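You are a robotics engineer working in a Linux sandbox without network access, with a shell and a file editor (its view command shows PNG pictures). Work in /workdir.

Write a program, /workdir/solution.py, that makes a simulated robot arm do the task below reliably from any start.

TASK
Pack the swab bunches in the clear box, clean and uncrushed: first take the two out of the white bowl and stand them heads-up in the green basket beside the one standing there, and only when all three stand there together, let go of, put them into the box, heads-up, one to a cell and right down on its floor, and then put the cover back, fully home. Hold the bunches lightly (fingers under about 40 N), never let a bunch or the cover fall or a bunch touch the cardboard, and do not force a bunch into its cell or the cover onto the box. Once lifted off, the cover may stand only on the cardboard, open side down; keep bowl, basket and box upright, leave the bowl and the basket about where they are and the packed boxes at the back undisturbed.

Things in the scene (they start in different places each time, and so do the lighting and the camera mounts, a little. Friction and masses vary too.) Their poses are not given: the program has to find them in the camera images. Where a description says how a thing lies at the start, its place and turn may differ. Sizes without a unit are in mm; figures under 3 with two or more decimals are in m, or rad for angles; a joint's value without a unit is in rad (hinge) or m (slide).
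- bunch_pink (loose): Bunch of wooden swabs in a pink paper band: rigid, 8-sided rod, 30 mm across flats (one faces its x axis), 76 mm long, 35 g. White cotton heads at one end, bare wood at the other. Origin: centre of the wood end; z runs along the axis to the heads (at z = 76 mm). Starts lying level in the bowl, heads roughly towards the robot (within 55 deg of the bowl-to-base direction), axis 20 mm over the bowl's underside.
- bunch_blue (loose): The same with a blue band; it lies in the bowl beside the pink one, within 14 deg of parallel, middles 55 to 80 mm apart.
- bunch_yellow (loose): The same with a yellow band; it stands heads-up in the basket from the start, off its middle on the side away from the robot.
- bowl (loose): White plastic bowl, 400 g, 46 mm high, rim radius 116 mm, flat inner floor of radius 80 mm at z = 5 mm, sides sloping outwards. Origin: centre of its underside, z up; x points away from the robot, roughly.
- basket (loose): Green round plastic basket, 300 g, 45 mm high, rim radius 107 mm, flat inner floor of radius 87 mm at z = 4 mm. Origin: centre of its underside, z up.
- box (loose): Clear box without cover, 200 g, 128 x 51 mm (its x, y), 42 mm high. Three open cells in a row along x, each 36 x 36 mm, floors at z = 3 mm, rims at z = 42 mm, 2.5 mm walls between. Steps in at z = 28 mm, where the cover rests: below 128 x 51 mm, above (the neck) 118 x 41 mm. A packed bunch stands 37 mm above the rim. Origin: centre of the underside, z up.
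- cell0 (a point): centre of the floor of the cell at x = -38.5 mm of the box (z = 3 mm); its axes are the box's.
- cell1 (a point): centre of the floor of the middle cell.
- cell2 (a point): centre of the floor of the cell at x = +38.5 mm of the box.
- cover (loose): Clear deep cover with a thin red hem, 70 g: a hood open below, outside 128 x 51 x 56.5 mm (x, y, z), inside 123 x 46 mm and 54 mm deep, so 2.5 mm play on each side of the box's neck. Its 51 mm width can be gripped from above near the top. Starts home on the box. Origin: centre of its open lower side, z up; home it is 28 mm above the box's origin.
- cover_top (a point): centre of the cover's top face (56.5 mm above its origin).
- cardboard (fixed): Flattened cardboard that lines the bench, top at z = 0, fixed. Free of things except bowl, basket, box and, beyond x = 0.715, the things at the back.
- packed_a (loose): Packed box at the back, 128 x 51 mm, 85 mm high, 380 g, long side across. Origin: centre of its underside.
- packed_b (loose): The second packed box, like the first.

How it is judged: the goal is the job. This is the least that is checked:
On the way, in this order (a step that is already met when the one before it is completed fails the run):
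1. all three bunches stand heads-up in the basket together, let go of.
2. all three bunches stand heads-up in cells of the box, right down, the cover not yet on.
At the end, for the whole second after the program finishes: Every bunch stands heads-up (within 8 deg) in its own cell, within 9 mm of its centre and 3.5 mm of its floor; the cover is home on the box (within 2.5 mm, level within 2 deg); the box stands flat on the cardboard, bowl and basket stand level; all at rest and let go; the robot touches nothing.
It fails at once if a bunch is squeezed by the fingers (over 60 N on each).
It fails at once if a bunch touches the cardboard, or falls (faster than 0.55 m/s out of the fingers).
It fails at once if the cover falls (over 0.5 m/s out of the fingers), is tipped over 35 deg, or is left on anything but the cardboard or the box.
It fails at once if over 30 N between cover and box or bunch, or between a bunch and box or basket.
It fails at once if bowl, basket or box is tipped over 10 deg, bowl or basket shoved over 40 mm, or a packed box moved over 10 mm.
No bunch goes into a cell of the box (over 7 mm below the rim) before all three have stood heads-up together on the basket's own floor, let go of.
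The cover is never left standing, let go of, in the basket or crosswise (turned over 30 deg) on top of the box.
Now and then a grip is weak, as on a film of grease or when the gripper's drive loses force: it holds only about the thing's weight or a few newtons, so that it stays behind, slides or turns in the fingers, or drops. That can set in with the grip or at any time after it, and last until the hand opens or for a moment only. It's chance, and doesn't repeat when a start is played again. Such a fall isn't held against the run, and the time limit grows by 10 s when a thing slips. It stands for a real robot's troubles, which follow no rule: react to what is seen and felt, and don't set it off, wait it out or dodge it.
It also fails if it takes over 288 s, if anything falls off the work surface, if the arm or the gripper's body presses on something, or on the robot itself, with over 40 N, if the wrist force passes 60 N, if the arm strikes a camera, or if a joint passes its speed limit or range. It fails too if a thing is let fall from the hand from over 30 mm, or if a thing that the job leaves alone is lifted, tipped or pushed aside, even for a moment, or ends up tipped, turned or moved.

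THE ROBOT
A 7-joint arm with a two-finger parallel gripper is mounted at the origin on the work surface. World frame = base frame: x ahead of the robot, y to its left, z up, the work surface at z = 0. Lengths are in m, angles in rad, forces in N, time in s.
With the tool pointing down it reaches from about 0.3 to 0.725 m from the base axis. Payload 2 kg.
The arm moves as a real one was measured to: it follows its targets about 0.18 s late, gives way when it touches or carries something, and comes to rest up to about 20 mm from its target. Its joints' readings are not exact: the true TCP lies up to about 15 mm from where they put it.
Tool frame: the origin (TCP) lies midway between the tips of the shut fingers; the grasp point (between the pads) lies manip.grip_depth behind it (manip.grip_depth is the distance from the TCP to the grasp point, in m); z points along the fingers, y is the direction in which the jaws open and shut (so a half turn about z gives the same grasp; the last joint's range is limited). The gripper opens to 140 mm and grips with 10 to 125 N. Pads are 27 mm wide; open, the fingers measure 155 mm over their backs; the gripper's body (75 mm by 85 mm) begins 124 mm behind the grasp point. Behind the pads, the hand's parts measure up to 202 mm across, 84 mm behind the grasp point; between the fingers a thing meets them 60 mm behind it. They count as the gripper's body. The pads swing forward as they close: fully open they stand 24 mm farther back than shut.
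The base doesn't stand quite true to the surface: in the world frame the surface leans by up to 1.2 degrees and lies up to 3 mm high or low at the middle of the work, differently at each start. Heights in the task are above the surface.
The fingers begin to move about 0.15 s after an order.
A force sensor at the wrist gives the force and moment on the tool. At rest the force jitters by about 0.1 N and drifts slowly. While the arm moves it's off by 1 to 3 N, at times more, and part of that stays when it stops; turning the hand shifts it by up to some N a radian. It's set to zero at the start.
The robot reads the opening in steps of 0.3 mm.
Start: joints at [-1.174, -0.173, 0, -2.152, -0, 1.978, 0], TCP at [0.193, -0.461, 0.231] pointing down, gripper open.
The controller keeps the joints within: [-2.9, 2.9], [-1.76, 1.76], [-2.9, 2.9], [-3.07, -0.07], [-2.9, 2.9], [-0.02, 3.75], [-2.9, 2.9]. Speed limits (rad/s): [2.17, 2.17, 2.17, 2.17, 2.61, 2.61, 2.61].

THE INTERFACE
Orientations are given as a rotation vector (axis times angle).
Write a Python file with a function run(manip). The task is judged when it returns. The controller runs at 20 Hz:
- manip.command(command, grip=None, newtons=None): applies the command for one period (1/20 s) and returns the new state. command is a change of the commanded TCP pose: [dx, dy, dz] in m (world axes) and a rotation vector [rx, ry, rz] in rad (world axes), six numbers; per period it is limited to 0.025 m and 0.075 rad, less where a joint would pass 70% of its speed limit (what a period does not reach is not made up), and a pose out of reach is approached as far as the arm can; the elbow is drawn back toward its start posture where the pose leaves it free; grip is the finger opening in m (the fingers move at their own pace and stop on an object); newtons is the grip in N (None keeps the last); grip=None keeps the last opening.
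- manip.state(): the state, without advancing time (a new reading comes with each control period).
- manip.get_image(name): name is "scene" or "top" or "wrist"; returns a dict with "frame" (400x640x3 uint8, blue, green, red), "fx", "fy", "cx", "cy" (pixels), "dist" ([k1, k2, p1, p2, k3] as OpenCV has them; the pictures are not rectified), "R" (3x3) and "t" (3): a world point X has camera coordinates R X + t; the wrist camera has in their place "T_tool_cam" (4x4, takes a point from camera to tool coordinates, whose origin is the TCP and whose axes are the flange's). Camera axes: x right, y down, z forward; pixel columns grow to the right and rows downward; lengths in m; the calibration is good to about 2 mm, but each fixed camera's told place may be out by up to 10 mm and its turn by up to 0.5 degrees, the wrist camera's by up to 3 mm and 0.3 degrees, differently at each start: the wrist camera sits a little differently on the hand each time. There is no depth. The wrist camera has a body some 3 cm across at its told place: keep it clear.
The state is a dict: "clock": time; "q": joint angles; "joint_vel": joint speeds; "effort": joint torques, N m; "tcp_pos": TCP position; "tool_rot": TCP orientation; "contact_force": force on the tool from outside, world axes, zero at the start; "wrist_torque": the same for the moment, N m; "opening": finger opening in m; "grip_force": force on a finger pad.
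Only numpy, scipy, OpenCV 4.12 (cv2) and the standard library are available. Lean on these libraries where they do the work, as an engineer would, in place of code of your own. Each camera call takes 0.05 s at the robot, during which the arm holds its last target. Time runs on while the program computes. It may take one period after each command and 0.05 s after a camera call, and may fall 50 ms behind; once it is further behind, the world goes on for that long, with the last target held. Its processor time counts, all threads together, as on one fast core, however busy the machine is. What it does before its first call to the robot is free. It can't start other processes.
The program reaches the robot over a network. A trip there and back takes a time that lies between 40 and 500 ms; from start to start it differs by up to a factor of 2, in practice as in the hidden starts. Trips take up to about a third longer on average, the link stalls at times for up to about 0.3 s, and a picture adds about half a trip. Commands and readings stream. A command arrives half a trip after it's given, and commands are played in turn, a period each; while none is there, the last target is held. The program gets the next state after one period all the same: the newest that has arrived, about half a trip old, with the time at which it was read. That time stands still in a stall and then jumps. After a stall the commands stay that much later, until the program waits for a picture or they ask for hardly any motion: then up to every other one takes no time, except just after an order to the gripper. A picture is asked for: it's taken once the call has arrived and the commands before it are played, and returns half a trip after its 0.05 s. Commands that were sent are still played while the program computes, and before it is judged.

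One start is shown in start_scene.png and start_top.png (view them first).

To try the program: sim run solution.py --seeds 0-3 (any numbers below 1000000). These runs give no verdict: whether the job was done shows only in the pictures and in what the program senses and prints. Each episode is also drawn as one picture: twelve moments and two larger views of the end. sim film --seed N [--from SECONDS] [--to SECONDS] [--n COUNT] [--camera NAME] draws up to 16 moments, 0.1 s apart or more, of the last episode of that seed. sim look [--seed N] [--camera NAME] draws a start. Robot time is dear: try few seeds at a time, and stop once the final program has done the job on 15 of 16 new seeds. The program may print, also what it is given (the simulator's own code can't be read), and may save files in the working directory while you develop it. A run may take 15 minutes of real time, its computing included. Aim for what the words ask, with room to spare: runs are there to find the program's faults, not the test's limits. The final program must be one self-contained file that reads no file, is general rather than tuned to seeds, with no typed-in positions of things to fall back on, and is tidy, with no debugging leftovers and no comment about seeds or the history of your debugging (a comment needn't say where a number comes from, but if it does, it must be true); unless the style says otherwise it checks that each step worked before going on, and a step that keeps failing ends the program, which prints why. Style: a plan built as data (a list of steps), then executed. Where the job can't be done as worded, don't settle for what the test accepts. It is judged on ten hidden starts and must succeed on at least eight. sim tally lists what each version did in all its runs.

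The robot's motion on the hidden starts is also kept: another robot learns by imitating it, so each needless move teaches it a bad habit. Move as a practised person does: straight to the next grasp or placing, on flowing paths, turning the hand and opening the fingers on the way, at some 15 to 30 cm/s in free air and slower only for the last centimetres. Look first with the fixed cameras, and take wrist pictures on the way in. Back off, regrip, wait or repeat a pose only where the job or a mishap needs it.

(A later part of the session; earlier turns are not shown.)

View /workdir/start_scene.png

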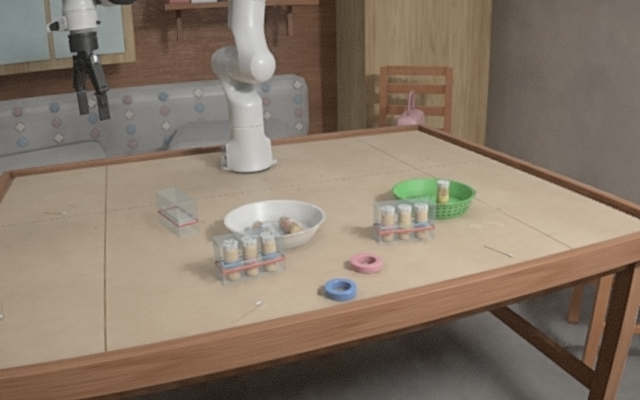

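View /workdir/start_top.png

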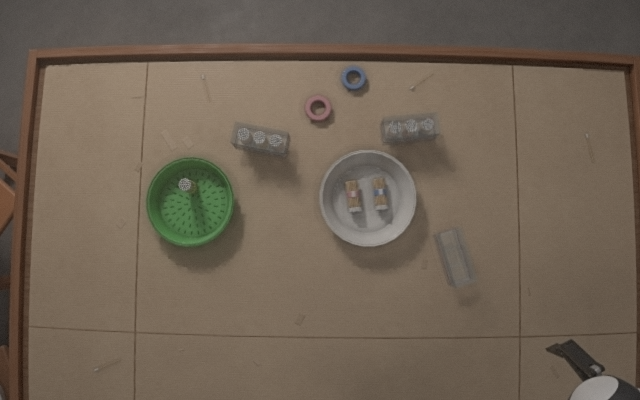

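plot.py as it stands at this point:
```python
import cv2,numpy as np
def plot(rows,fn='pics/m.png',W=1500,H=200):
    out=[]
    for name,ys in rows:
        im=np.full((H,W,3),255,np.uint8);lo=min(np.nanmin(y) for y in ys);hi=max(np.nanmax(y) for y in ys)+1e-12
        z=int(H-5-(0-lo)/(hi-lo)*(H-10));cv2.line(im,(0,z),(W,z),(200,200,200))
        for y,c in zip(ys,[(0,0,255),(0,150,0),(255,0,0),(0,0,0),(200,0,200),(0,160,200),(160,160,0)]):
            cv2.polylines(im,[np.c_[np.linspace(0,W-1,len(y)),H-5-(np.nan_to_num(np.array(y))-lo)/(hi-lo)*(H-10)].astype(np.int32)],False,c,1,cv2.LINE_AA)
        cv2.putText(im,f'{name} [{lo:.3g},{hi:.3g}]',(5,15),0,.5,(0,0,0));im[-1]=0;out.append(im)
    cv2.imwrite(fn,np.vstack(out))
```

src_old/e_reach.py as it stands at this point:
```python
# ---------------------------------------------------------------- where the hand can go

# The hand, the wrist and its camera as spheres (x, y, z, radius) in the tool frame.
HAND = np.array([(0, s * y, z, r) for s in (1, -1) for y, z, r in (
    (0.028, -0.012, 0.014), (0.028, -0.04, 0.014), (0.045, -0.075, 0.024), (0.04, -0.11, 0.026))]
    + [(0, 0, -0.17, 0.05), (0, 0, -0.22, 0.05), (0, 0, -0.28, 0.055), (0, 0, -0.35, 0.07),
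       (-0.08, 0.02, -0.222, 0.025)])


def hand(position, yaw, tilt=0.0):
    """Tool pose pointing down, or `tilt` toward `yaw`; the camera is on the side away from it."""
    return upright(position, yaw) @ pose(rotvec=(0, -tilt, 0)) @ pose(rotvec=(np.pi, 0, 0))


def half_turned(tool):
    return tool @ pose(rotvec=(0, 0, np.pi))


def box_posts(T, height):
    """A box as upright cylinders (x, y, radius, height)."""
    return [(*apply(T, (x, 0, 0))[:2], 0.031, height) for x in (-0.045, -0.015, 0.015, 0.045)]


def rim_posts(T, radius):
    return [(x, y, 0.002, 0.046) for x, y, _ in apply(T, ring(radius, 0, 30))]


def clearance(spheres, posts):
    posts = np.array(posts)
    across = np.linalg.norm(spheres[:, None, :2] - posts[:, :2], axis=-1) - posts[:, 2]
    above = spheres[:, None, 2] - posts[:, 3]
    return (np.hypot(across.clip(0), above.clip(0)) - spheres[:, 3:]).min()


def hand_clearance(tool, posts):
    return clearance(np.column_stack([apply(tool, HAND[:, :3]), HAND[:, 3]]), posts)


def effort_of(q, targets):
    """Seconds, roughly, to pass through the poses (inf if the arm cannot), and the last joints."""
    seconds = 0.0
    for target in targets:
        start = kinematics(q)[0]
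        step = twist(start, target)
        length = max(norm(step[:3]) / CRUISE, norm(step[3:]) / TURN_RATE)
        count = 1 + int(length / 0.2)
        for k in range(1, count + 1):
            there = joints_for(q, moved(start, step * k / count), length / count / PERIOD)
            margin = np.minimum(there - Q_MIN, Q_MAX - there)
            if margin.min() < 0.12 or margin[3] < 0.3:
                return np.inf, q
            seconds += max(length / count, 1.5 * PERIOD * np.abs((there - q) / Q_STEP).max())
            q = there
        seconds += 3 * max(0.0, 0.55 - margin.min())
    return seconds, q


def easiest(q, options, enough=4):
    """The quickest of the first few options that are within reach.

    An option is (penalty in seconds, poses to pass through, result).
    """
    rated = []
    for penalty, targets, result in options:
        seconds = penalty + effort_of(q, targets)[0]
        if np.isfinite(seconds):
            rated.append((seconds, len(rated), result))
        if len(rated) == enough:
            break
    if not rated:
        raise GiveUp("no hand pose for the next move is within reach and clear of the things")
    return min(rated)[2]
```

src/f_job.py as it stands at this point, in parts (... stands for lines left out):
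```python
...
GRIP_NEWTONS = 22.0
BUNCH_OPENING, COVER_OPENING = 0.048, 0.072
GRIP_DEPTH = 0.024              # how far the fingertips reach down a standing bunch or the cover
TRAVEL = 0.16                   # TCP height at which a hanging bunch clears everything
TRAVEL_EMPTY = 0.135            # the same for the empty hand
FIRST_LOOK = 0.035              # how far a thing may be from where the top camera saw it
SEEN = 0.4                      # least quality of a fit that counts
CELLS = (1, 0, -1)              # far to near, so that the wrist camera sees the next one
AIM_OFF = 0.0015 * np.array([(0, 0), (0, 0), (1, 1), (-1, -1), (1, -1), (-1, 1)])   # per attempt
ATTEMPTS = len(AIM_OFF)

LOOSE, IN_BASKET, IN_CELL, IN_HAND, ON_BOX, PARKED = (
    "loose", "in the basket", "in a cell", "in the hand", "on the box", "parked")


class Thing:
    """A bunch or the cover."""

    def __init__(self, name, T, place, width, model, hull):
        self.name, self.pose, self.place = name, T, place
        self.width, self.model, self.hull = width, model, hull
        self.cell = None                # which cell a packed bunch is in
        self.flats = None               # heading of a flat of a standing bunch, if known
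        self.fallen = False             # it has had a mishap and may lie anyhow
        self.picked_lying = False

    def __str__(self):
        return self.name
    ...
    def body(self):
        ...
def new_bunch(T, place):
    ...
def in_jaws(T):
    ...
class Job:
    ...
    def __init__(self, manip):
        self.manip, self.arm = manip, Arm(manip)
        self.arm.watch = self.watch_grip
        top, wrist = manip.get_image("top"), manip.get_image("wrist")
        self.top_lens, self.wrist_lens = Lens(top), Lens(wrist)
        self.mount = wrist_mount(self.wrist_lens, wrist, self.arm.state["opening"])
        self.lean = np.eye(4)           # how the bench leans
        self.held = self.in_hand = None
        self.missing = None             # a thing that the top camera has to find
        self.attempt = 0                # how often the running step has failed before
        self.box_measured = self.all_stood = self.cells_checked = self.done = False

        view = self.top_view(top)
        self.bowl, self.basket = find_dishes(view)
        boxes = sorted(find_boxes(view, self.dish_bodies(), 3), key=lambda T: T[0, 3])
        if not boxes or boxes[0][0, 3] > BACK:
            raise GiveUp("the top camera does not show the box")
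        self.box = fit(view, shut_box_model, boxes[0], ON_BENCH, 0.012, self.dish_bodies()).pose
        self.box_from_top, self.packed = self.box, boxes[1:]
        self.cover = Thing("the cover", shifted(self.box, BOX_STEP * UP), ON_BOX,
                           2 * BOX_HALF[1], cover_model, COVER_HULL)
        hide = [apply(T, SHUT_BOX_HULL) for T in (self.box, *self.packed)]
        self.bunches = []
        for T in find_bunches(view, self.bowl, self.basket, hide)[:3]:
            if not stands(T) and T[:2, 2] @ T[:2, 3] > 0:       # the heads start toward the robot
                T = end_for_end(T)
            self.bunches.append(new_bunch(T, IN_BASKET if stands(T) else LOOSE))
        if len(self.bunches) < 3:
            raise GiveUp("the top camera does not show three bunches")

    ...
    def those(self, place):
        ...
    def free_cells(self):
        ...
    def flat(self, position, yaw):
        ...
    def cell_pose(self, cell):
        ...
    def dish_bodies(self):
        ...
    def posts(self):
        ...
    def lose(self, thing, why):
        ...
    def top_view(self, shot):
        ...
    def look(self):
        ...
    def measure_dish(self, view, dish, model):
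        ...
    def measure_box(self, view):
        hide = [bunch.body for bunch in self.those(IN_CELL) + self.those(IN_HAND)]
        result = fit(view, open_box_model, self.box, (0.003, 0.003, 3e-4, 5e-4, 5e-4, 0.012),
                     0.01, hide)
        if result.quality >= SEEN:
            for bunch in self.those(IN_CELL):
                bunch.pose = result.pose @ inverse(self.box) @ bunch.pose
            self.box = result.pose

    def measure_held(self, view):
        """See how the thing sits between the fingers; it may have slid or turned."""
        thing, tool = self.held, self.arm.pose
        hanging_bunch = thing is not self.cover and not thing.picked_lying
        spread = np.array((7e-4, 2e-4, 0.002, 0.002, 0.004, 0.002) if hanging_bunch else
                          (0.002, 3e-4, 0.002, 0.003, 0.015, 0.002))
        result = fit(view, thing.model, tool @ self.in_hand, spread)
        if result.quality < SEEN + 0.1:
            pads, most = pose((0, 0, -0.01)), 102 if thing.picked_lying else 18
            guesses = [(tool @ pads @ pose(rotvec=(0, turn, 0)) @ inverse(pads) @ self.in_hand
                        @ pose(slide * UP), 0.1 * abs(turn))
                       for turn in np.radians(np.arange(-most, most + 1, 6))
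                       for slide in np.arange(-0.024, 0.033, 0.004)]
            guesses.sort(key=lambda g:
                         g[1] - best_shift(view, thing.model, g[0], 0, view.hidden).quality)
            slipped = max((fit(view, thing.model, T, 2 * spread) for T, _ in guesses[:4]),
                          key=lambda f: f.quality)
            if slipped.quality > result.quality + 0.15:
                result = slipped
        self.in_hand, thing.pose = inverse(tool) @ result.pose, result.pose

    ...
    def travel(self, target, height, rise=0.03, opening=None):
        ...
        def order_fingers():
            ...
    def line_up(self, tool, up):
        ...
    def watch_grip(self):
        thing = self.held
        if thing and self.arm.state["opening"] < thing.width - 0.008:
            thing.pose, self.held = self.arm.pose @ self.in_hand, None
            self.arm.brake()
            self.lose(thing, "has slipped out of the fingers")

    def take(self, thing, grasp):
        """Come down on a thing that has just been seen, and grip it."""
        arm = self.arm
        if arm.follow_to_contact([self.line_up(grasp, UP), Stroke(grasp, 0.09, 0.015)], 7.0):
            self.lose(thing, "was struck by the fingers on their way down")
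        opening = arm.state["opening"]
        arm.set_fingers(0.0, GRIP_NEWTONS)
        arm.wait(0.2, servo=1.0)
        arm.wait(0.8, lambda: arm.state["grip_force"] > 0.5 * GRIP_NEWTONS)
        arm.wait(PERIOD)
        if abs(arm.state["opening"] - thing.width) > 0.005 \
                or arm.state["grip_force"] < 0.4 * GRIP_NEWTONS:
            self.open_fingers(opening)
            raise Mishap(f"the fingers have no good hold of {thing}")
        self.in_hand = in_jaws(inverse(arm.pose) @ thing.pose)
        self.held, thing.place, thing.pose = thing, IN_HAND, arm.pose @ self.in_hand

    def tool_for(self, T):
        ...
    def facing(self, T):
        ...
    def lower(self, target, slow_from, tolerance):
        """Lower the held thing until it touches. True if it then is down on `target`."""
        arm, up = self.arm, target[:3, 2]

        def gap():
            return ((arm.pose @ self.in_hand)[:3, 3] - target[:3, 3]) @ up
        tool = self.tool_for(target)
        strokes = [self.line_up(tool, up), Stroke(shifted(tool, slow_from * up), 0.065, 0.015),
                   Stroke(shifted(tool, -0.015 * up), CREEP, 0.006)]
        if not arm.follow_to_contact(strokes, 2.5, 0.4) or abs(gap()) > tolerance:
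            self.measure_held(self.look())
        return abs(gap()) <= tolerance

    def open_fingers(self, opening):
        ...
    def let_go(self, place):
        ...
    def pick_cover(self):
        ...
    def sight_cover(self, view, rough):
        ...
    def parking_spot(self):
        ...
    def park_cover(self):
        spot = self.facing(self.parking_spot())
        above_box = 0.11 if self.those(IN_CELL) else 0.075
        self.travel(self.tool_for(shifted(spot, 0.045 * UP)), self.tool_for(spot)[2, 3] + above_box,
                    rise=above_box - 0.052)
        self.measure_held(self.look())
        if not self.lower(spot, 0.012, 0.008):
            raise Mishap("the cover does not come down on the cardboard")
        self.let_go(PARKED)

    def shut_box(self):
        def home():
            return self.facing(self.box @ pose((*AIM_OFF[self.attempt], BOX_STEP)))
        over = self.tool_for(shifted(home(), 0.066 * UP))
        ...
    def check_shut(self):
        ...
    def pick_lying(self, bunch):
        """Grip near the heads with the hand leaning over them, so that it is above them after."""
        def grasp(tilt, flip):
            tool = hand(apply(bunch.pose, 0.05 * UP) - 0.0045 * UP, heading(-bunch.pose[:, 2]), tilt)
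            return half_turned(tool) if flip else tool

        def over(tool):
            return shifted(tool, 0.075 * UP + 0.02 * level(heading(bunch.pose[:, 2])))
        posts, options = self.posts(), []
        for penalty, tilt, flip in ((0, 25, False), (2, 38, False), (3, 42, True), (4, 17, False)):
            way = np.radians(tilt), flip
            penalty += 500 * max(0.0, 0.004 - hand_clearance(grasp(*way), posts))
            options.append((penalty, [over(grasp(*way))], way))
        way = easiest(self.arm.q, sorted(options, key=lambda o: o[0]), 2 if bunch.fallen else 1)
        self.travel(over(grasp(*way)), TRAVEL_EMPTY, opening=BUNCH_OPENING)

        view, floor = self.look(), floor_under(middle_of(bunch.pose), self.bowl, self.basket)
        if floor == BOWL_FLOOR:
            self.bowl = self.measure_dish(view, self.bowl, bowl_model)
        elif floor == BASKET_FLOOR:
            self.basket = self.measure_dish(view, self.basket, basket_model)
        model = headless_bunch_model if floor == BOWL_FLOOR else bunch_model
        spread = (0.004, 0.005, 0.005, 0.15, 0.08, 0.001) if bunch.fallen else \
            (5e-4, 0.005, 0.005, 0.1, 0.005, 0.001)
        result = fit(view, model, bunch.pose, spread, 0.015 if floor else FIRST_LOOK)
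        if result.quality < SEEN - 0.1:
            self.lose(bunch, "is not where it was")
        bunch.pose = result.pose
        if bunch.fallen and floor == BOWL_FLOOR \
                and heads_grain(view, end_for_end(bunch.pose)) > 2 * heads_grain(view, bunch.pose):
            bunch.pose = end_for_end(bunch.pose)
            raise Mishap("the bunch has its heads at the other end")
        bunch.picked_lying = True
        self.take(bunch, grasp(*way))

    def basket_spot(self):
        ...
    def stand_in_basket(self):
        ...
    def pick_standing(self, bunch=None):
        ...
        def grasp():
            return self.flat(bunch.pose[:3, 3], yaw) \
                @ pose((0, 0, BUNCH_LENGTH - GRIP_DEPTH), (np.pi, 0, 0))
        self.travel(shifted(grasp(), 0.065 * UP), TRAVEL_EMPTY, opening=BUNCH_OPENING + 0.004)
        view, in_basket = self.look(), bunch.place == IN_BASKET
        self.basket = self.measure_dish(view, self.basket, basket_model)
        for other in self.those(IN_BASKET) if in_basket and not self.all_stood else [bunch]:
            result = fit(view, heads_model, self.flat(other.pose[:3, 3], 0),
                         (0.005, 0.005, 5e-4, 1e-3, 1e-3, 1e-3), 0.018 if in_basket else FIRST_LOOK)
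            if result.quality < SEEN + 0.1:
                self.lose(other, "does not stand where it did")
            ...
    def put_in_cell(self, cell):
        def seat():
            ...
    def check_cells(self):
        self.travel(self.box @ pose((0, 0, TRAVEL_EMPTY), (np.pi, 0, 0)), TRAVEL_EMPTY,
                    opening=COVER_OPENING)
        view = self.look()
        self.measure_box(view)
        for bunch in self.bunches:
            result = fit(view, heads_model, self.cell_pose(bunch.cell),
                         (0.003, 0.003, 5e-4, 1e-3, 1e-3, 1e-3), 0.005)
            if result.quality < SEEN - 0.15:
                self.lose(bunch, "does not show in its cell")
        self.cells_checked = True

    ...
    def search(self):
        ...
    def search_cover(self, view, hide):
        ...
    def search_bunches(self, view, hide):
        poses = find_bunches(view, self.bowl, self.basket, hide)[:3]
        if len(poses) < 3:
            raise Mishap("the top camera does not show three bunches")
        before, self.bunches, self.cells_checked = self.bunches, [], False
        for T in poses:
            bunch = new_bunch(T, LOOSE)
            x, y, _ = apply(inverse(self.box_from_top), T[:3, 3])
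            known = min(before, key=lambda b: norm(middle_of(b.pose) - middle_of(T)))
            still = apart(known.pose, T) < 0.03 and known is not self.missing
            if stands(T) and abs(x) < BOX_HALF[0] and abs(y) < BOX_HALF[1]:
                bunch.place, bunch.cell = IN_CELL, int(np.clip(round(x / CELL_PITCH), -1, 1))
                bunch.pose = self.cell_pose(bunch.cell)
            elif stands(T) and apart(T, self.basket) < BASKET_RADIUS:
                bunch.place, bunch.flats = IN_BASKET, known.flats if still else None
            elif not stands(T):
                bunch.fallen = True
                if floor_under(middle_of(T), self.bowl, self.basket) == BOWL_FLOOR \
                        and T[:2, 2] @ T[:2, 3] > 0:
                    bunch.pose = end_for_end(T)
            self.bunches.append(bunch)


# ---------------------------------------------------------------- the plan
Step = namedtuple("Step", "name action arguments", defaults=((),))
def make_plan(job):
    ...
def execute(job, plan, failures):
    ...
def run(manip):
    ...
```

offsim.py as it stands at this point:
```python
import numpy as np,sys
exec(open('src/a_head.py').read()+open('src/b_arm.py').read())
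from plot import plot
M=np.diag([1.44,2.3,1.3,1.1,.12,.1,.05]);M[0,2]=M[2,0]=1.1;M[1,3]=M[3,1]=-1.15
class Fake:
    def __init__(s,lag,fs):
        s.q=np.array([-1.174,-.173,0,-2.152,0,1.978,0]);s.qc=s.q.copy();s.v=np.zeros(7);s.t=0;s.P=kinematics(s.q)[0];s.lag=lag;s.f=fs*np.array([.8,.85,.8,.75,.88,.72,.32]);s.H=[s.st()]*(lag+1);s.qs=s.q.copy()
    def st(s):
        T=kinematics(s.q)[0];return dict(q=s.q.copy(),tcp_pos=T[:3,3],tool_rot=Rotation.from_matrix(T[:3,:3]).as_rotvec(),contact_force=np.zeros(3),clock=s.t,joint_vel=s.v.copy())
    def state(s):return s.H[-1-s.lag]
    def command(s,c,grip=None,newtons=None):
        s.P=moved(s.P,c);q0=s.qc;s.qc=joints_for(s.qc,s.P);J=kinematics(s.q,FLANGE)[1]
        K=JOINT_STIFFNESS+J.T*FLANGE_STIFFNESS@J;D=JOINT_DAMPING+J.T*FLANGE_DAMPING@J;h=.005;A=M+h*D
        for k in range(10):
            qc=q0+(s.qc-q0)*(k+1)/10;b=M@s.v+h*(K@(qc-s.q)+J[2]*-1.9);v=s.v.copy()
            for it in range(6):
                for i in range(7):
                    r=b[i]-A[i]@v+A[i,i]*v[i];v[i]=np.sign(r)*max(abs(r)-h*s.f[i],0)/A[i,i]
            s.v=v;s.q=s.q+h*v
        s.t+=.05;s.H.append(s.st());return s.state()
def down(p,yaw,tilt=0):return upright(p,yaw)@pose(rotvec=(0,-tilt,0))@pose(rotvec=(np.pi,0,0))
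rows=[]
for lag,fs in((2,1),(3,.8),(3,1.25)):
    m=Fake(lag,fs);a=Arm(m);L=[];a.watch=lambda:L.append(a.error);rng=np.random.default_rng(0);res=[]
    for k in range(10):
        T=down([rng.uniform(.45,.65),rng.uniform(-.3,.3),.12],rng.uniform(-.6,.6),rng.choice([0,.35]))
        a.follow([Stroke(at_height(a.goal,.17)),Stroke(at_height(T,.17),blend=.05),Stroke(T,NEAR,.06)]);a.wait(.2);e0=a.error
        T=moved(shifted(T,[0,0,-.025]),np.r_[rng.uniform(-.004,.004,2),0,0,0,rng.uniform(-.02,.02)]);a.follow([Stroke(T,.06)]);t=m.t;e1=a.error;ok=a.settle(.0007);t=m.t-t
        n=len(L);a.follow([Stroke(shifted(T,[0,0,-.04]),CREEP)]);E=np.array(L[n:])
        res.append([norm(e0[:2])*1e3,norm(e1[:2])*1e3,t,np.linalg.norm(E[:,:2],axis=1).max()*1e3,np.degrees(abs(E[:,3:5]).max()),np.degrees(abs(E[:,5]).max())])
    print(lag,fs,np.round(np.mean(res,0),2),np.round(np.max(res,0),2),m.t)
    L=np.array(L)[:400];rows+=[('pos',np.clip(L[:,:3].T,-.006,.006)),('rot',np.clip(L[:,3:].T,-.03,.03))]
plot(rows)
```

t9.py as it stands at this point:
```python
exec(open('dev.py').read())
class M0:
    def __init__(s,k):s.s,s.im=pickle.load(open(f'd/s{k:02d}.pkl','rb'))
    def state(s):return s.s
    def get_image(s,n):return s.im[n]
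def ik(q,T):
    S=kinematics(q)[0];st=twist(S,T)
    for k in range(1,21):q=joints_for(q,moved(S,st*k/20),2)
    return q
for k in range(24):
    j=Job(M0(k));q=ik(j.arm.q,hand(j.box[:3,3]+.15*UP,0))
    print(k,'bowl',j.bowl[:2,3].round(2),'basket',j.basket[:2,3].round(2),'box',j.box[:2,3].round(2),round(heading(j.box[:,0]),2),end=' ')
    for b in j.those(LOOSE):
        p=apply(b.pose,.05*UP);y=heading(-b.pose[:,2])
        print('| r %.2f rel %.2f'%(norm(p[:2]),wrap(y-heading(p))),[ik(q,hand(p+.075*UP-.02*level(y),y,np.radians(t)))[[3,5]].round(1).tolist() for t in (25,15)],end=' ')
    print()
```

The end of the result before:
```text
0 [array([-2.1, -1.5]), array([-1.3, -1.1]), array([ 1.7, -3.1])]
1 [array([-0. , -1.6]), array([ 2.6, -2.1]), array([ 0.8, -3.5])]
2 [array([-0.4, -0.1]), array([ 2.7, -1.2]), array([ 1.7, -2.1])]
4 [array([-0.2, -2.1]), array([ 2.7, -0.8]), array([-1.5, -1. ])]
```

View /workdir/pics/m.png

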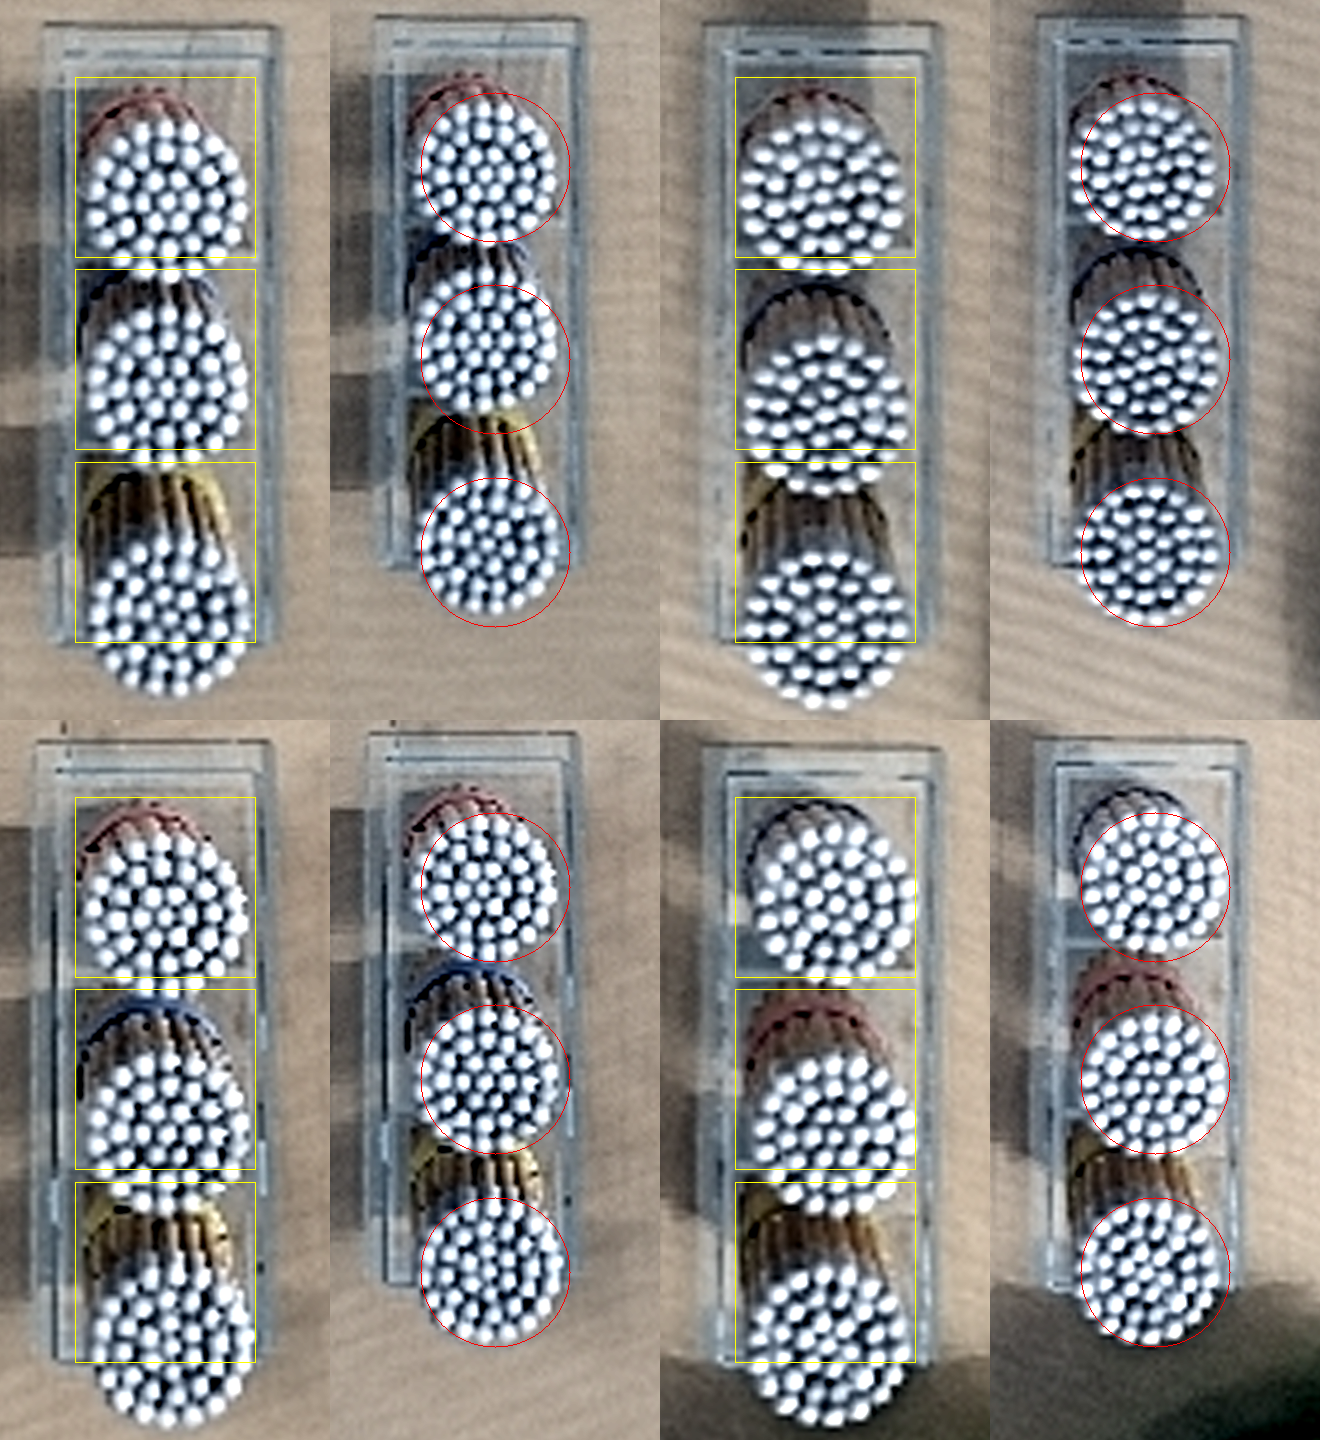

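```bash
cd /workdir && python3 - <<'P'
def sub(f,a,b):
    t=open(f).read();assert t.count(a)==1,(f,a,t.count(a));open(f,'w').write(t.replace(a,b))
B,C,D,E,F=['src/'+x for x in('b_arm.py','c_vision.py','d_survey.py','e_reach.py','f_job.py')]
sub(E,'''        seconds += 3 * max(0.0, 0.55 - margin.min())
''','''        seconds += 3 * max(0.0, 0.55 - margin.min()) + 6 * max(0.0, q[3] + 1.2)
        if abs(q[4]) < 0.7:             # the wrist is unwieldy with the hand in line with the forearm
            seconds += 12 * max(0.0, 0.4 - abs(q[5] - np.pi))
''')
sub(F,'''        self.picked_lying = False

''','''        self.picked_lying = False
        self.taken_from = None          # its pose and place when it was last gripped

''')
sub(F,'''        self.held = self.in_hand = None
''','''        self.held = self.in_hand = None
        self.cover_bias = 0.0           # how far along the box the held cover seems to be off
''')
sub(F,'''        hide = [bunch.body for bunch in self.those(IN_CELL) + self.those(IN_HAND)]
''','''        """The hem has shown the box more sharply; this look is for whether it has been shoved."""
        hide = [bunch.body for bunch in self.those(IN_CELL) + self.those(IN_HAND)]
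''')
sub(F,'''        if result.quality >= SEEN:
            for bunch in self.those(IN_CELL):''','''        shove = np.abs(apply(result.pose, OPEN_BOX_HULL) - apply(self.box, OPEN_BOX_HULL)).max()
        if result.quality > 0.6 and (shove > 0.0028 or self.attempt):
            for bunch in self.those(IN_CELL):''')
sub(F,'''        if result.quality < SEEN + 0.1:
            pads, most = pose((0, 0, -0.01)), 102 if thing.picked_lying else 18
''','''        if result.quality < SEEN + 0.05:
            pads = pose((0, 0, -0.01))
            most = 0 if hanging_bunch else 102 if thing.picked_lying else 18
''')
sub(F,'''            thing.pose, self.held = self.arm.pose @ self.in_hand, None
            self.arm.brake()
            self.lose(thing, "has slipped out of the fingers")
''','''            thing.pose, self.held = self.arm.pose @ self.in_hand, None
            self.arm.brake()
            if apart(thing.pose, thing.taken_from[0]) > 0.03:
                self.lose(thing, "has slipped out of the fingers")
            thing.pose, thing.place = thing.taken_from
            thing.fallen = thing.fallen or thing is self.cover
            raise Mishap(f"{thing} has stayed behind")
''')
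sub(F,'''Stroke(grasp, 0.09, 0.015)], 7.0):''','''Stroke(grasp, 0.09, 0.015)]):''')
sub(F,'''        self.in_hand = in_jaws(inverse(arm.pose) @ thing.pose)
''','''        thing.taken_from = thing.pose, thing.place
        self.in_hand = in_jaws(inverse(arm.pose) @ thing.pose)
''')
sub(F,'''        if not arm.follow_to_contact(strokes, 2.5, 0.4) or abs(gap()) > tolerance:
            self.measure_held(self.look())
        return abs(gap()) <= tolerance
''','''        touched = arm.follow_to_contact(strokes, tool[2, 3] + slow_from, 0.4)
        if not touched or abs(gap()) > tolerance:
            self.measure_held(self.look())
        return abs(gap()) <= tolerance
''')
sub(F,'''        self.measure_held(self.look())
        if not self.lower(spot, 0.012, 0.008):''','''        expected = self.in_hand
        self.measure_held(self.look())
        if abs(self.in_hand[0, 3] - expected[0, 3]) < 0.0025:
            self.cover_bias = self.in_hand[0, 3] - expected[0, 3]
        if not self.lower(spot, 0.012, 0.008):''')
sub(F,'''            return self.facing(self.box @ pose((*AIM_OFF[self.attempt], BOX_STEP)))
''','''            aim = AIM_OFF[self.attempt] + (self.cover_bias, 0)
            return self.facing(self.box @ pose((*aim, BOX_STEP)))
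''')
sub(F,'''            tool = hand(apply(bunch.pose, 0.05 * UP) - 0.0045 * UP, heading(-bunch.pose[:, 2]), tilt)
''','''            depth = 0.0105 - PAD_HALF_WIDTH * np.sin(tilt)      # the pads' corners clear the floor
            tool = hand(apply(bunch.pose, 0.052 * UP) - depth * UP, heading(-bunch.pose[:, 2]), tilt)
''')
sub(F,'''        for penalty, tilt, flip in ((0, 25, False), (2, 38, False), (3, 42, True), (4, 17, False)):
            way = np.radians(tilt), flip
            penalty += 500 * max(0.0, 0.004 - hand_clearance(grasp(*way), posts))
            options.append((penalty, [over(grasp(*way))], way))
        way = easiest(self.arm.q, sorted(options, key=lambda o: o[0]), 2 if bunch.fallen else 1)
''','''        for penalty, tilt, flip in LYING_GRASPS:
            way = np.radians(tilt), flip
            penalty += 500 * max(0.0, 0.004 - hand_clearance(grasp(*way), posts))
            options.append((penalty, [over(grasp(*way)), grasp(*way)], way))
        way = easiest(self.arm.q, sorted(options, key=lambda o: o[0]), 5 if bunch.fallen else 3)
''')
sub(F,'''ATTEMPTS = len(AIM_OFF)
''','''ATTEMPTS = len(AIM_OFF)
# Ways to grip a lying bunch: penalty (s), the hand's tilt (degrees), camera on the far side.
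LYING_GRASPS = ((0, 25, False), (0.5, 20, False), (1.2, 15, False), (2, 38, False), (3, 42, True))
''')
sub(F,'''        self.travel(self.box @ pose((0, 0, TRAVEL_EMPTY), (np.pi, 0, 0)), TRAVEL_EMPTY,
                    opening=COVER_OPENING)
''','''        self.travel(at_height(self.arm.goal, self.box[2, 3] + TRAVEL_EMPTY), TRAVEL_EMPTY)
''')
sub(F,'''            result = fit(view, heads_model, self.cell_pose(bunch.cell),
                         (0.003, 0.003, 5e-4, 1e-3, 1e-3, 1e-3), 0.005)
            if result.quality < SEEN - 0.15:
''','''            if heads_paleness(view, self.cell_pose(bunch.cell)) < 0.15:
''')
sub(F,'''            self.bunches.append(bunch)

''','''            self.bunches.append(bunch)
        self.cells_checked = len(self.those(IN_CELL)) == 3

''')
sub(F,'''before, self.bunches, self.cells_checked = self.bunches, [], False''','''before, self.bunches = self.bunches, []''')
P
cat > offjob.py <<'E'
import sys
exec(open('dev.py').read())
src=open('offsim.py').read().split('rows=[]')[0].split('from plot import plot')[1];exec(src)
class F2(Fake):
    def __init__(s,k):
        s.op=.14;s.want=.14;s.fz=0;s.job=None;s.target=None;s.Q=[];s.gf=0
        Fake.__init__(s,2,1);s.im=pickle.load(open(f'd/s{k:02d}.pkl','rb'))[1]
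    def st(s):
        d=Fake.st(s);d.update(opening=s.op,grip_force=s.gf,contact_force=np.array([0,0,s.fz]));return d
    def get_image(s,n):return s.im[n]
    def command(s,c,grip=None,newtons=None):
        if grip is not None:s.want=grip
        w=max(s.want,s.width) if s.want==0 else s.want
        s.op+=np.clip(w-s.op,-.006,.006);s.gf=22 if s.want==0 and abs(s.op-w)<1e-4 else 0
        s.fz=0 if s.target is None else max(0,s.target-kinematics(s.q)[0][2,3])*2000
        s.Q.append(s.q.copy());return Fake.command(s,c)
def stub():
    global fit,heads_paleness
    fit=lambda v,m,g,*a,**k:Fit(g,1.);heads_paleness=lambda *a:1
_fit=fit
def look(s):s.arm.wait(.35);return None
Job.look=look
_take=Job.take
def take(s,t,g):
    s.manip.width=t.width;_take(s,t,g)
    if t.picked_lying:s.notes.append('tilt %.0f q46 %s'%(np.degrees(np.arccos(-g[2,2])),s.arm.q[[3,4,5]].round(1)))
Job.take=take
_low=Job.lower
def frames(q):
    T=np.eye(4);o=[]
    for i in range(7):T=T@_LINK_POSES[i]@upright((0,0,0),q[i]);o.append(T)
    return o
def link_spheres(q):
    f=frames(q);return np.array([(*apply(f[4],p),r) for p,r in(((0,.045,0),.056),((0,0,0),.056),((0,.085,-.1),.04),((0,0,-.22),.06))]+[(*apply(f[5],(.088,.03,0)),.052)])
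def lower(s,T,*a):
    s.manip.target=s.tool_for(T)[2,3];r=_low(s,T,*a);s.manip.target=None
    if s.held.picked_lying:
        L=link_spheres(s.arm.q);s.notes.append('place q %s low %.3f room %.3f err %.1f'%(s.arm.q[3:].round(1),(L[:,2]-L[:,3]).min(),hand_clearance(s.arm.pose,s.posts()),1e3*apart(s.arm.pose@s.in_hand,T)))
    return r
Job.lower=lower
_print=print
def one(k,prep=None):
    global fit,print
    fit=_fit;m=F2(k);m.width=0;j=Job(m);j.notes=[];stub();F=Counter();print=lambda *a:j.notes.append(a[0].strip()) if ' s  ' not in a[0] else 0
    if prep:prep(j)
    try:
        while not j.done:execute(j,make_plan(j),F)
    except GiveUp as e:j.notes.append('GIVEUP '+str(e))
    print=_print;Q=np.array(m.Q)
    print(k,round(m.t,1),'margin',np.minimum(Q-Q_MIN,Q_MAX-Q).min().round(2),'v',(np.abs(np.diff(Q,axis=0))/Q_STEP/2).max().round(2),'|',' | '.join(j.notes),flush=True)
if __name__=='__main__' and len(sys.argv)>1:
    for k in sys.argv[1:]:one(int(k))
E
nproc; time (seq 0 23 | OMP_NUM_THREADS=1 timeout 1000 xargs -P 4 -n 6 python3 offjob.py)
```

```text
4
12 16.4 margin 0.31 v 0.5 | tilt 20 q46 [-2.7 -0.8  3. ] | place q [-1.3  0.7  1.5  0.8] low 0.132 room 0.008 err 0.1 | GIVEUP no hand pose for the next move is within reach and clear of the things
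6 66.6 margin 0.5 v 0.52 | tilt 25 q46 [-2.4 -1.1  2.8] | place q [-1.4 -0.7  1.5 -0.7] low 0.163 room 0.014 err 0.0 | tilt 25 q46 [-2.3 -0.7  2.8] | place q [-1.5  0.8  1.5  0.6] low 0.165 room 0.015 err 0.0 | the cover does not go home
0 66.1 margin 0.4 v 0.5 | tilt 25 q46 [-2.3 -1.   2.8] | place q [-1.4 -0.8  1.6 -0.8] low 0.163 room 0.014 err 0.0 | tilt 15 q46 [-2.  -0.2  2.7] | place q [-1.2  0.8  1.4  0.8] low 0.101 room 0.003 err 0.1 | the cover does not go home
18 71.1 margin 0.36 v 0.5 | tilt 20 q46 [-2.6 -0.6  3.1] | place q [-1.5 -0.8  1.5 -0.7] low 0.131 room 0.014 err 0.0 | tilt 15 q46 [-2.6 -0.   3. ] | place q [-1.5 -0.9  1.6 -0.7] low 0.101 room 0.004 err 0.1 | the cover does not go home
7 6.8 margin 0.64 v 0.21 | GIVEUP no hand pose for the next move is within reach and clear of the things
13 85.6 margin 0.3 v 0.5 | tilt 15 q46 [-2.5 -0.2  2.9] | place q [-1.9  1.2  2.   0.6] low 0.100 room 0.011 err 0.1 | tilt 15 q46 [-2.5 -0.   2.9] | place q [-1.4  0.8  1.7  0.8] low 0.100 room 0.003 err 0.1 | the cover does not go home | the cover does not go home | the cover does not go home | the cover does not go home | the cover does not go home | the cover does not go home | GIVEUP 'put the cover on the box' failed 6 times: the cover does not go home
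1 71.2 margin 0.56 v 0.5 | tilt 15 q46 [-2.5 -0.   2.9] | place q [-1.7  0.9  1.7  0.6] low 0.102 room 0.004 err 0.1 | tilt 15 q46 [-2.4  0.   2.9] | place q [-1.3 -0.9  1.5 -0.7] low 0.101 room 0.003 err 0.0 | the cover does not go home
19 71.3 margin 0.6 v 0.51 | tilt 15 q46 [-2.4 -0.3  2.8] | place q [-1.5  0.6  1.4  0.6] low 0.102 room 0.005 err 0.1 | tilt 15 q46 [-2.4 -0.2  2.9] | place q [-1.5 -0.8  1.4 -0.6] low 0.102 room 0.003 err 0.0 | the cover does not go home
8 80.4 margin 0.36 v 0.51 | tilt 15 q46 [-2.7 -0.4  2.9] | place q [-2.1 -1.2  1.8 -0.4] low 0.100 room 0.012 err 0.1 | tilt 25 q46 [-2.6 -1.2  2.9] | place q [-1.5 -0.6  1.5 -0.6] low 0.163 room 0.013 err 0.0 | the cover does not go home | the cover does not go home | the cover does not go home | the cover does not go home | the cover does not go home | the cover does not go home | GIVEUP 'put the cover on the box' failed 6 times: the cover does not go home
14 71.5 margin 0.31 v 0.5 | tilt 20 q46 [-2.7  0.7  3. ] | place q [-2.1  1.3  1.9  0.5] low 0.130 room 0.016 err 0.1 | tilt 15 q46 [-2.6  0.3  2.9] | place q [-1.7  0.8  1.6  0.6] low 0.100 room 0.003 err 0.1 | the cover does not go home
2 66.5 margin 0.23 v 0.51 | tilt 20 q46 [-2.4 -0.6  2.9] | place q [-1.7 -1.   1.9 -0.7] low 0.132 room 0.016 err 0.1 | tilt 15 q46 [-2.2 -0.3  2.7] | place q [-1.5 -0.9  1.8 -0.8] low 0.101 room 0.004 err 0.1 | the cover does not go home
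20 85.4 margin 0.61 v 0.5 | tilt 15 q46 [-2.2 -0.1  2.8] | place q [-1.5  0.6  1.4  0.6] low 0.101 room 0.008 err 0.1 | tilt 15 q46 [-2.1  0.1  2.8] | place q [-1.6 -0.9  1.5 -0.6] low 0.101 room 0.003 err 0.0 | the cover does not go home | the cover does not go home | the cover does not go home | the cover does not go home | the cover does not go home | the cover does not go home | GIVEUP 'put the cover on the box' failed 6 times: the cover does not go home
9 85.4 margin 0.34 v 0.49 | tilt 15 q46 [-2.7  0.1  3. ] | place q [-1.5 -0.8  1.4 -0.6] low 0.101 room 0.011 err 0.1 | tilt 20 q46 [-2.6  0.8  3. ] | place q [-1.2 -0.7  1.4 -0.7] low 0.131 room 0.007 err 0.1 | the cover does not go home | the cover does not go home | the cover does not go home | the cover does not go home | the cover does not go home | the cover does not go home | GIVEUP 'put the cover on the box' failed 6 times: the cover does not go home
15 78.7 margin 0.41 v 0.52 | tilt 20 q46 [-2.5 -0.8  2.7] | place q [-1.8  1.   1.6  0.5] low 0.134 room 0.014 err 0.1 | tilt 25 q46 [-2.3 -1.   2.6] | place q [-1.7  0.9  1.6  0.6] low 0.164 room 0.014 err 0.1 | the cover does not go home | the cover does not go home | the cover does not go home | the cover does not go home | the cover does not go home | the cover does not go home | GIVEUP 'put the cover on the box' failed 6 times: the cover does not go home
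3 70.0 margin 0.4 v 0.5 | tilt 15 q46 [-2.6  0.   3. ] | place q [-2.   1.4  2.   0.5] low 0.101 room 0.012 err 0.1 | tilt 15 q46 [-2.6  0.1  2.9] | place q [-1.7  0.9  1.8  0.7] low 0.101 room 0.003 err 0.1 | the cover does not go home
21 80.1 margin 0.4 v 0.52 | tilt 20 q46 [-2.6 -0.9  2.8] | place q [-1.3  0.8  1.5  0.7] low 0.132 room 0.014 err 0.1 | tilt 20 q46 [-2.5 -0.9  2.8] | place q [-1.4  0.9  1.6  0.7] low 0.131 room 0.008 err 0.0 | the cover does not go home | the cover does not go home | the cover does not go home | the cover does not go home | the cover does not go home | the cover does not go home | GIVEUP 'put the cover on the box' failed 6 times: the cover does not go home
10 79.1 margin 0.38 v 0.51 | tilt 20 q46 [-2.6 -0.9  2.8] | place q [-1.3  0.8  1.5  0.8] low 0.133 room 0.009 err 0.1 | tilt 20 q46 [-2.5 -0.9  2.8] | place q [-1.6 -1.   1.8 -0.7] low 0.132 room 0.009 err 0.0 | the cover does not go home | the cover does not go home | the cover does not go home | the cover does not go home | the cover does not go home | the cover does not go home | GIVEUP 'put the cover on the box' failed 6 times: the cover does not go home
11 6.3 margin 0.66 v 0.23 | GIVEUP no hand pose for the next move is within reach and clear of the things
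16 84.9 margin 0.62 v 0.5 | tilt 15 q46 [-2.3 -0.2  2.8] | place q [-2.   1.3  2.   0.5] low 0.100 room 0.012 err 0.1 | tilt 15 q46 [-2.3 -0.1  2.9] | place q [-1.6  0.9  1.7  0.7] low 0.100 room 0.003 err 0.1 | the cover does not go home | the cover does not go home | the cover does not go home | the cover does not go home | the cover does not go home | the cover does not go home | GIVEUP 'put the cover on the box' failed 6 times: the cover does not go home
4 64.8 margin 0.47 v 0.52 | tilt 25 q46 [-2.4 -1.1  2.8] | place q [-1.3  0.7  1.6  0.8] low 0.162 room 0.013 err 0.1 | tilt 25 q46 [-2.2 -0.8  2.6] | place q [-1.3 -0.7  1.6 -0.8] low 0.164 room 0.014 err 0.0 | the cover does not go home
5 26.8 margin 0.15 v 0.5 | tilt 15 q46 [-2.1 -0.2  2.8] | place q [-1.5  0.8  1.7  0.8] low 0.101 room 0.003 err 0.1 | tilt 15 q46 [-2.2 -0.2  2.8] | place q [-1.2 -0.8  1.5 -0.8] low 0.101 room 0.002 err 0.1 | the path leaves the arm's reach | the path leaves the arm's reach | the path leaves the arm's reach | the path leaves the arm's reach | the path leaves the arm's reach | the path leaves the arm's reach | GIVEUP 'take a bunch for cell 2' failed 6 times: the path leaves the arm's reach
22 71.3 margin 0.55 v 0.5 | tilt 15 q46 [-2.5 -0.2  2.9] | place q [-1.4  0.7  1.5  0.7] low 0.100 room 0.006 err 0.1 | tilt 15 q46 [-2.5 -0.   2.9] | place q [-1.3 -0.9  1.5 -0.7] low 0.101 room 0.002 err 0.1 | the cover does not go home
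17 79.1 margin 0.49 v 0.51 | tilt 20 q46 [-2.5 -0.8  2.9] | place q [-2.1 -0.9  1.7 -0.4] low 0.133 room 0.016 err 0.1 | tilt 25 q46 [-2.4 -0.9  2.8] | place q [-1.3 -0.5  1.3 -0.6] low 0.164 room 0.014 err 0.2 | the cover does not go home | the cover does not go home | the cover does not go home | the cover does not go home | the cover does not go home | the cover does not go home | GIVEUP 'put the cover on the box' failed 6 times: the cover does not go home
23 66.2 margin 0.4 v 0.52 | tilt 20 q46 [-2.6 -0.9  2.9] | place q [-1.6  0.9  1.7  0.7] low 0.131 room 0.013 err 0.1 | tilt 25 q46 [-2.4 -1.   2.7] | place q [-1.4  0.9  1.7  0.8] low 0.162 room 0.013 err 0.1 | the cover does not go home

real	0m29.309s
user	1m42.249s
sys	0m0.657s
```

```bash
cd /workdir && python3 - <<'P'
def sub(f,a,b):
    t=open(f).read();assert t.count(a)==1,(f,a,t.count(a));open(f,'w').write(t.replace(a,b))
sub('src/e_reach.py','margin.min() < 0.12 or margin[3] < 0.3','margin.min() < 0.1 or there[3] > Q_MAX[3] - 0.3')
sub('offjob.py','s.manip.target=s.tool_for(T)[2,3];','s.manip.target=s.tool_for(T)[2,3]+.004;')
sub('offjob.py',"' | '.join(j.notes),flush=True)","' | '.join(j.notes),flush=True);return m,j")
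P
cat > t13.py <<'E'
exec(open('offjob.py').read())
m,j=one(5);print(np.array(m.Q)[-70::4].round(2));print([kinematics(q)[0][:3,3] for q in m.Q[-70::8]],[b.pose[:3,3] for b in j.bunches],j.basket[:3,3])
for k in (7,11,12):one(k)
E
timeout 200 python3 t13.py
```

```text
5 26.5 margin 0.15 v 0.5 | tilt 15 q46 [-2.1 -0.2  2.8] | place q [-1.5  0.8  1.7  0.8] low 0.104 room 0.007 err 0.2 | tilt 15 q46 [-2.2 -0.2  2.8] | place q [-1.2 -0.8  1.5 -0.8] low 0.104 room 0.006 err 0.1 | the path leaves the arm's reach | the path leaves the arm's reach | the path leaves the arm's reach | the path leaves the arm's reach | the path leaves the arm's reach | the path leaves the arm's reach | GIVEUP 'take a bunch for cell 2' failed 6 times: the path leaves the arm's reach
[[ 0.99  0.99 -0.02 -1.26 -1.06  1.4  -0.78]
 [ 1.01  0.99 -0.05 -1.26 -1.04  1.42 -0.79]
 [ 1.04  0.99 -0.08 -1.26 -1.02  1.43 -0.8 ]
 [ 1.06  1.   -0.12 -1.26 -0.99  1.44 -0.8 ]
 [ 1.08  1.01 -0.14 -1.26 -0.97  1.46 -0.81]
 [ 1.09  1.04 -0.17 -1.25 -0.95  1.48 -0.8 ]
 [ 1.11  1.07 -0.2  -1.23 -0.92  1.49 -0.8 ]
 [ 1.12  1.09 -0.22 -1.22 -0.9   1.51 -0.8 ]
 [ 1.13  1.11 -0.24 -1.21 -0.88  1.52 -0.8 ]
 [ 1.15  1.13 -0.26 -1.2  -0.86  1.53 -0.8 ]
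 [ 1.16  1.14 -0.28 -1.19 -0.85  1.53 -0.81]
 [ 1.17  1.14 -0.3  -1.19 -0.83  1.54 -0.82]
 [ 1.19  1.1  -0.32 -1.22 -0.82  1.54 -0.83]
 [ 1.21  1.03 -0.35 -1.26 -0.82  1.54 -0.86]
 [ 1.21  1.02 -0.37 -1.24 -0.77  1.51 -0.86]
 [ 1.15  1.05 -0.39 -1.09 -0.67  1.46 -0.84]
 [ 1.06  1.12 -0.39 -0.87 -0.54  1.38 -0.78]
 [ 0.97  1.18 -0.39 -0.66 -0.43  1.3  -0.72]]
[array([0.5825, 0.2984, 0.1121]), array([0.5821, 0.3007, 0.1104]), array([0.5807, 0.3008, 0.1016]), array([0.5806, 0.3015, 0.076 ]), array([0.5805, 0.3019, 0.0587]), array([0.5817, 0.3015, 0.0509]), array([0.5808, 0.3033, 0.0729]), array([0.5807, 0.2994, 0.1188]), array([0.595 , 0.2936, 0.1248])] [array([0.5876, 0.2294, 0.002 ]), array([0.6502, 0.2756, 0.004 ]), array([0.5776, 0.3068, 0.0018])] [ 0.6049  0.2709 -0.    ]
7 65.6 margin 0.23 v 0.53 | tilt 20 q46 [-2.7 -0.8  3. ] | place q [-1.7  0.9  1.7  0.6] low 0.135 room 0.012 err 0.2 | tilt 15 q46 [-2.8 -0.1  3. ] | place q [-1.6 -1.   1.5 -0.6] low 0.104 room 0.005 err 0.1
11 64.8 margin 0.34 v 0.51 | tilt 20 q46 [-2.5 -0.9  2.7] | place q [-2.   1.1  1.7  0.5] low 0.134 room 0.017 err 0.1 | tilt 25 q46 [-2.3 -1.   2.7] | place q [-1.5  0.8  1.5  0.6] low 0.168 room 0.018 err 0.1
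12 64.9 margin 0.2 v 0.54 | tilt 20 q46 [-2.7 -0.8  3. ] | place q [-1.3  0.7  1.5  0.8] low 0.136 room 0.012 err 0.2 | tilt 20 q46 [-2.8 -0.6  3.1] | place q [-1.6 -1.1  1.7 -0.7] low 0.134 room 0.011 err 0.0
```

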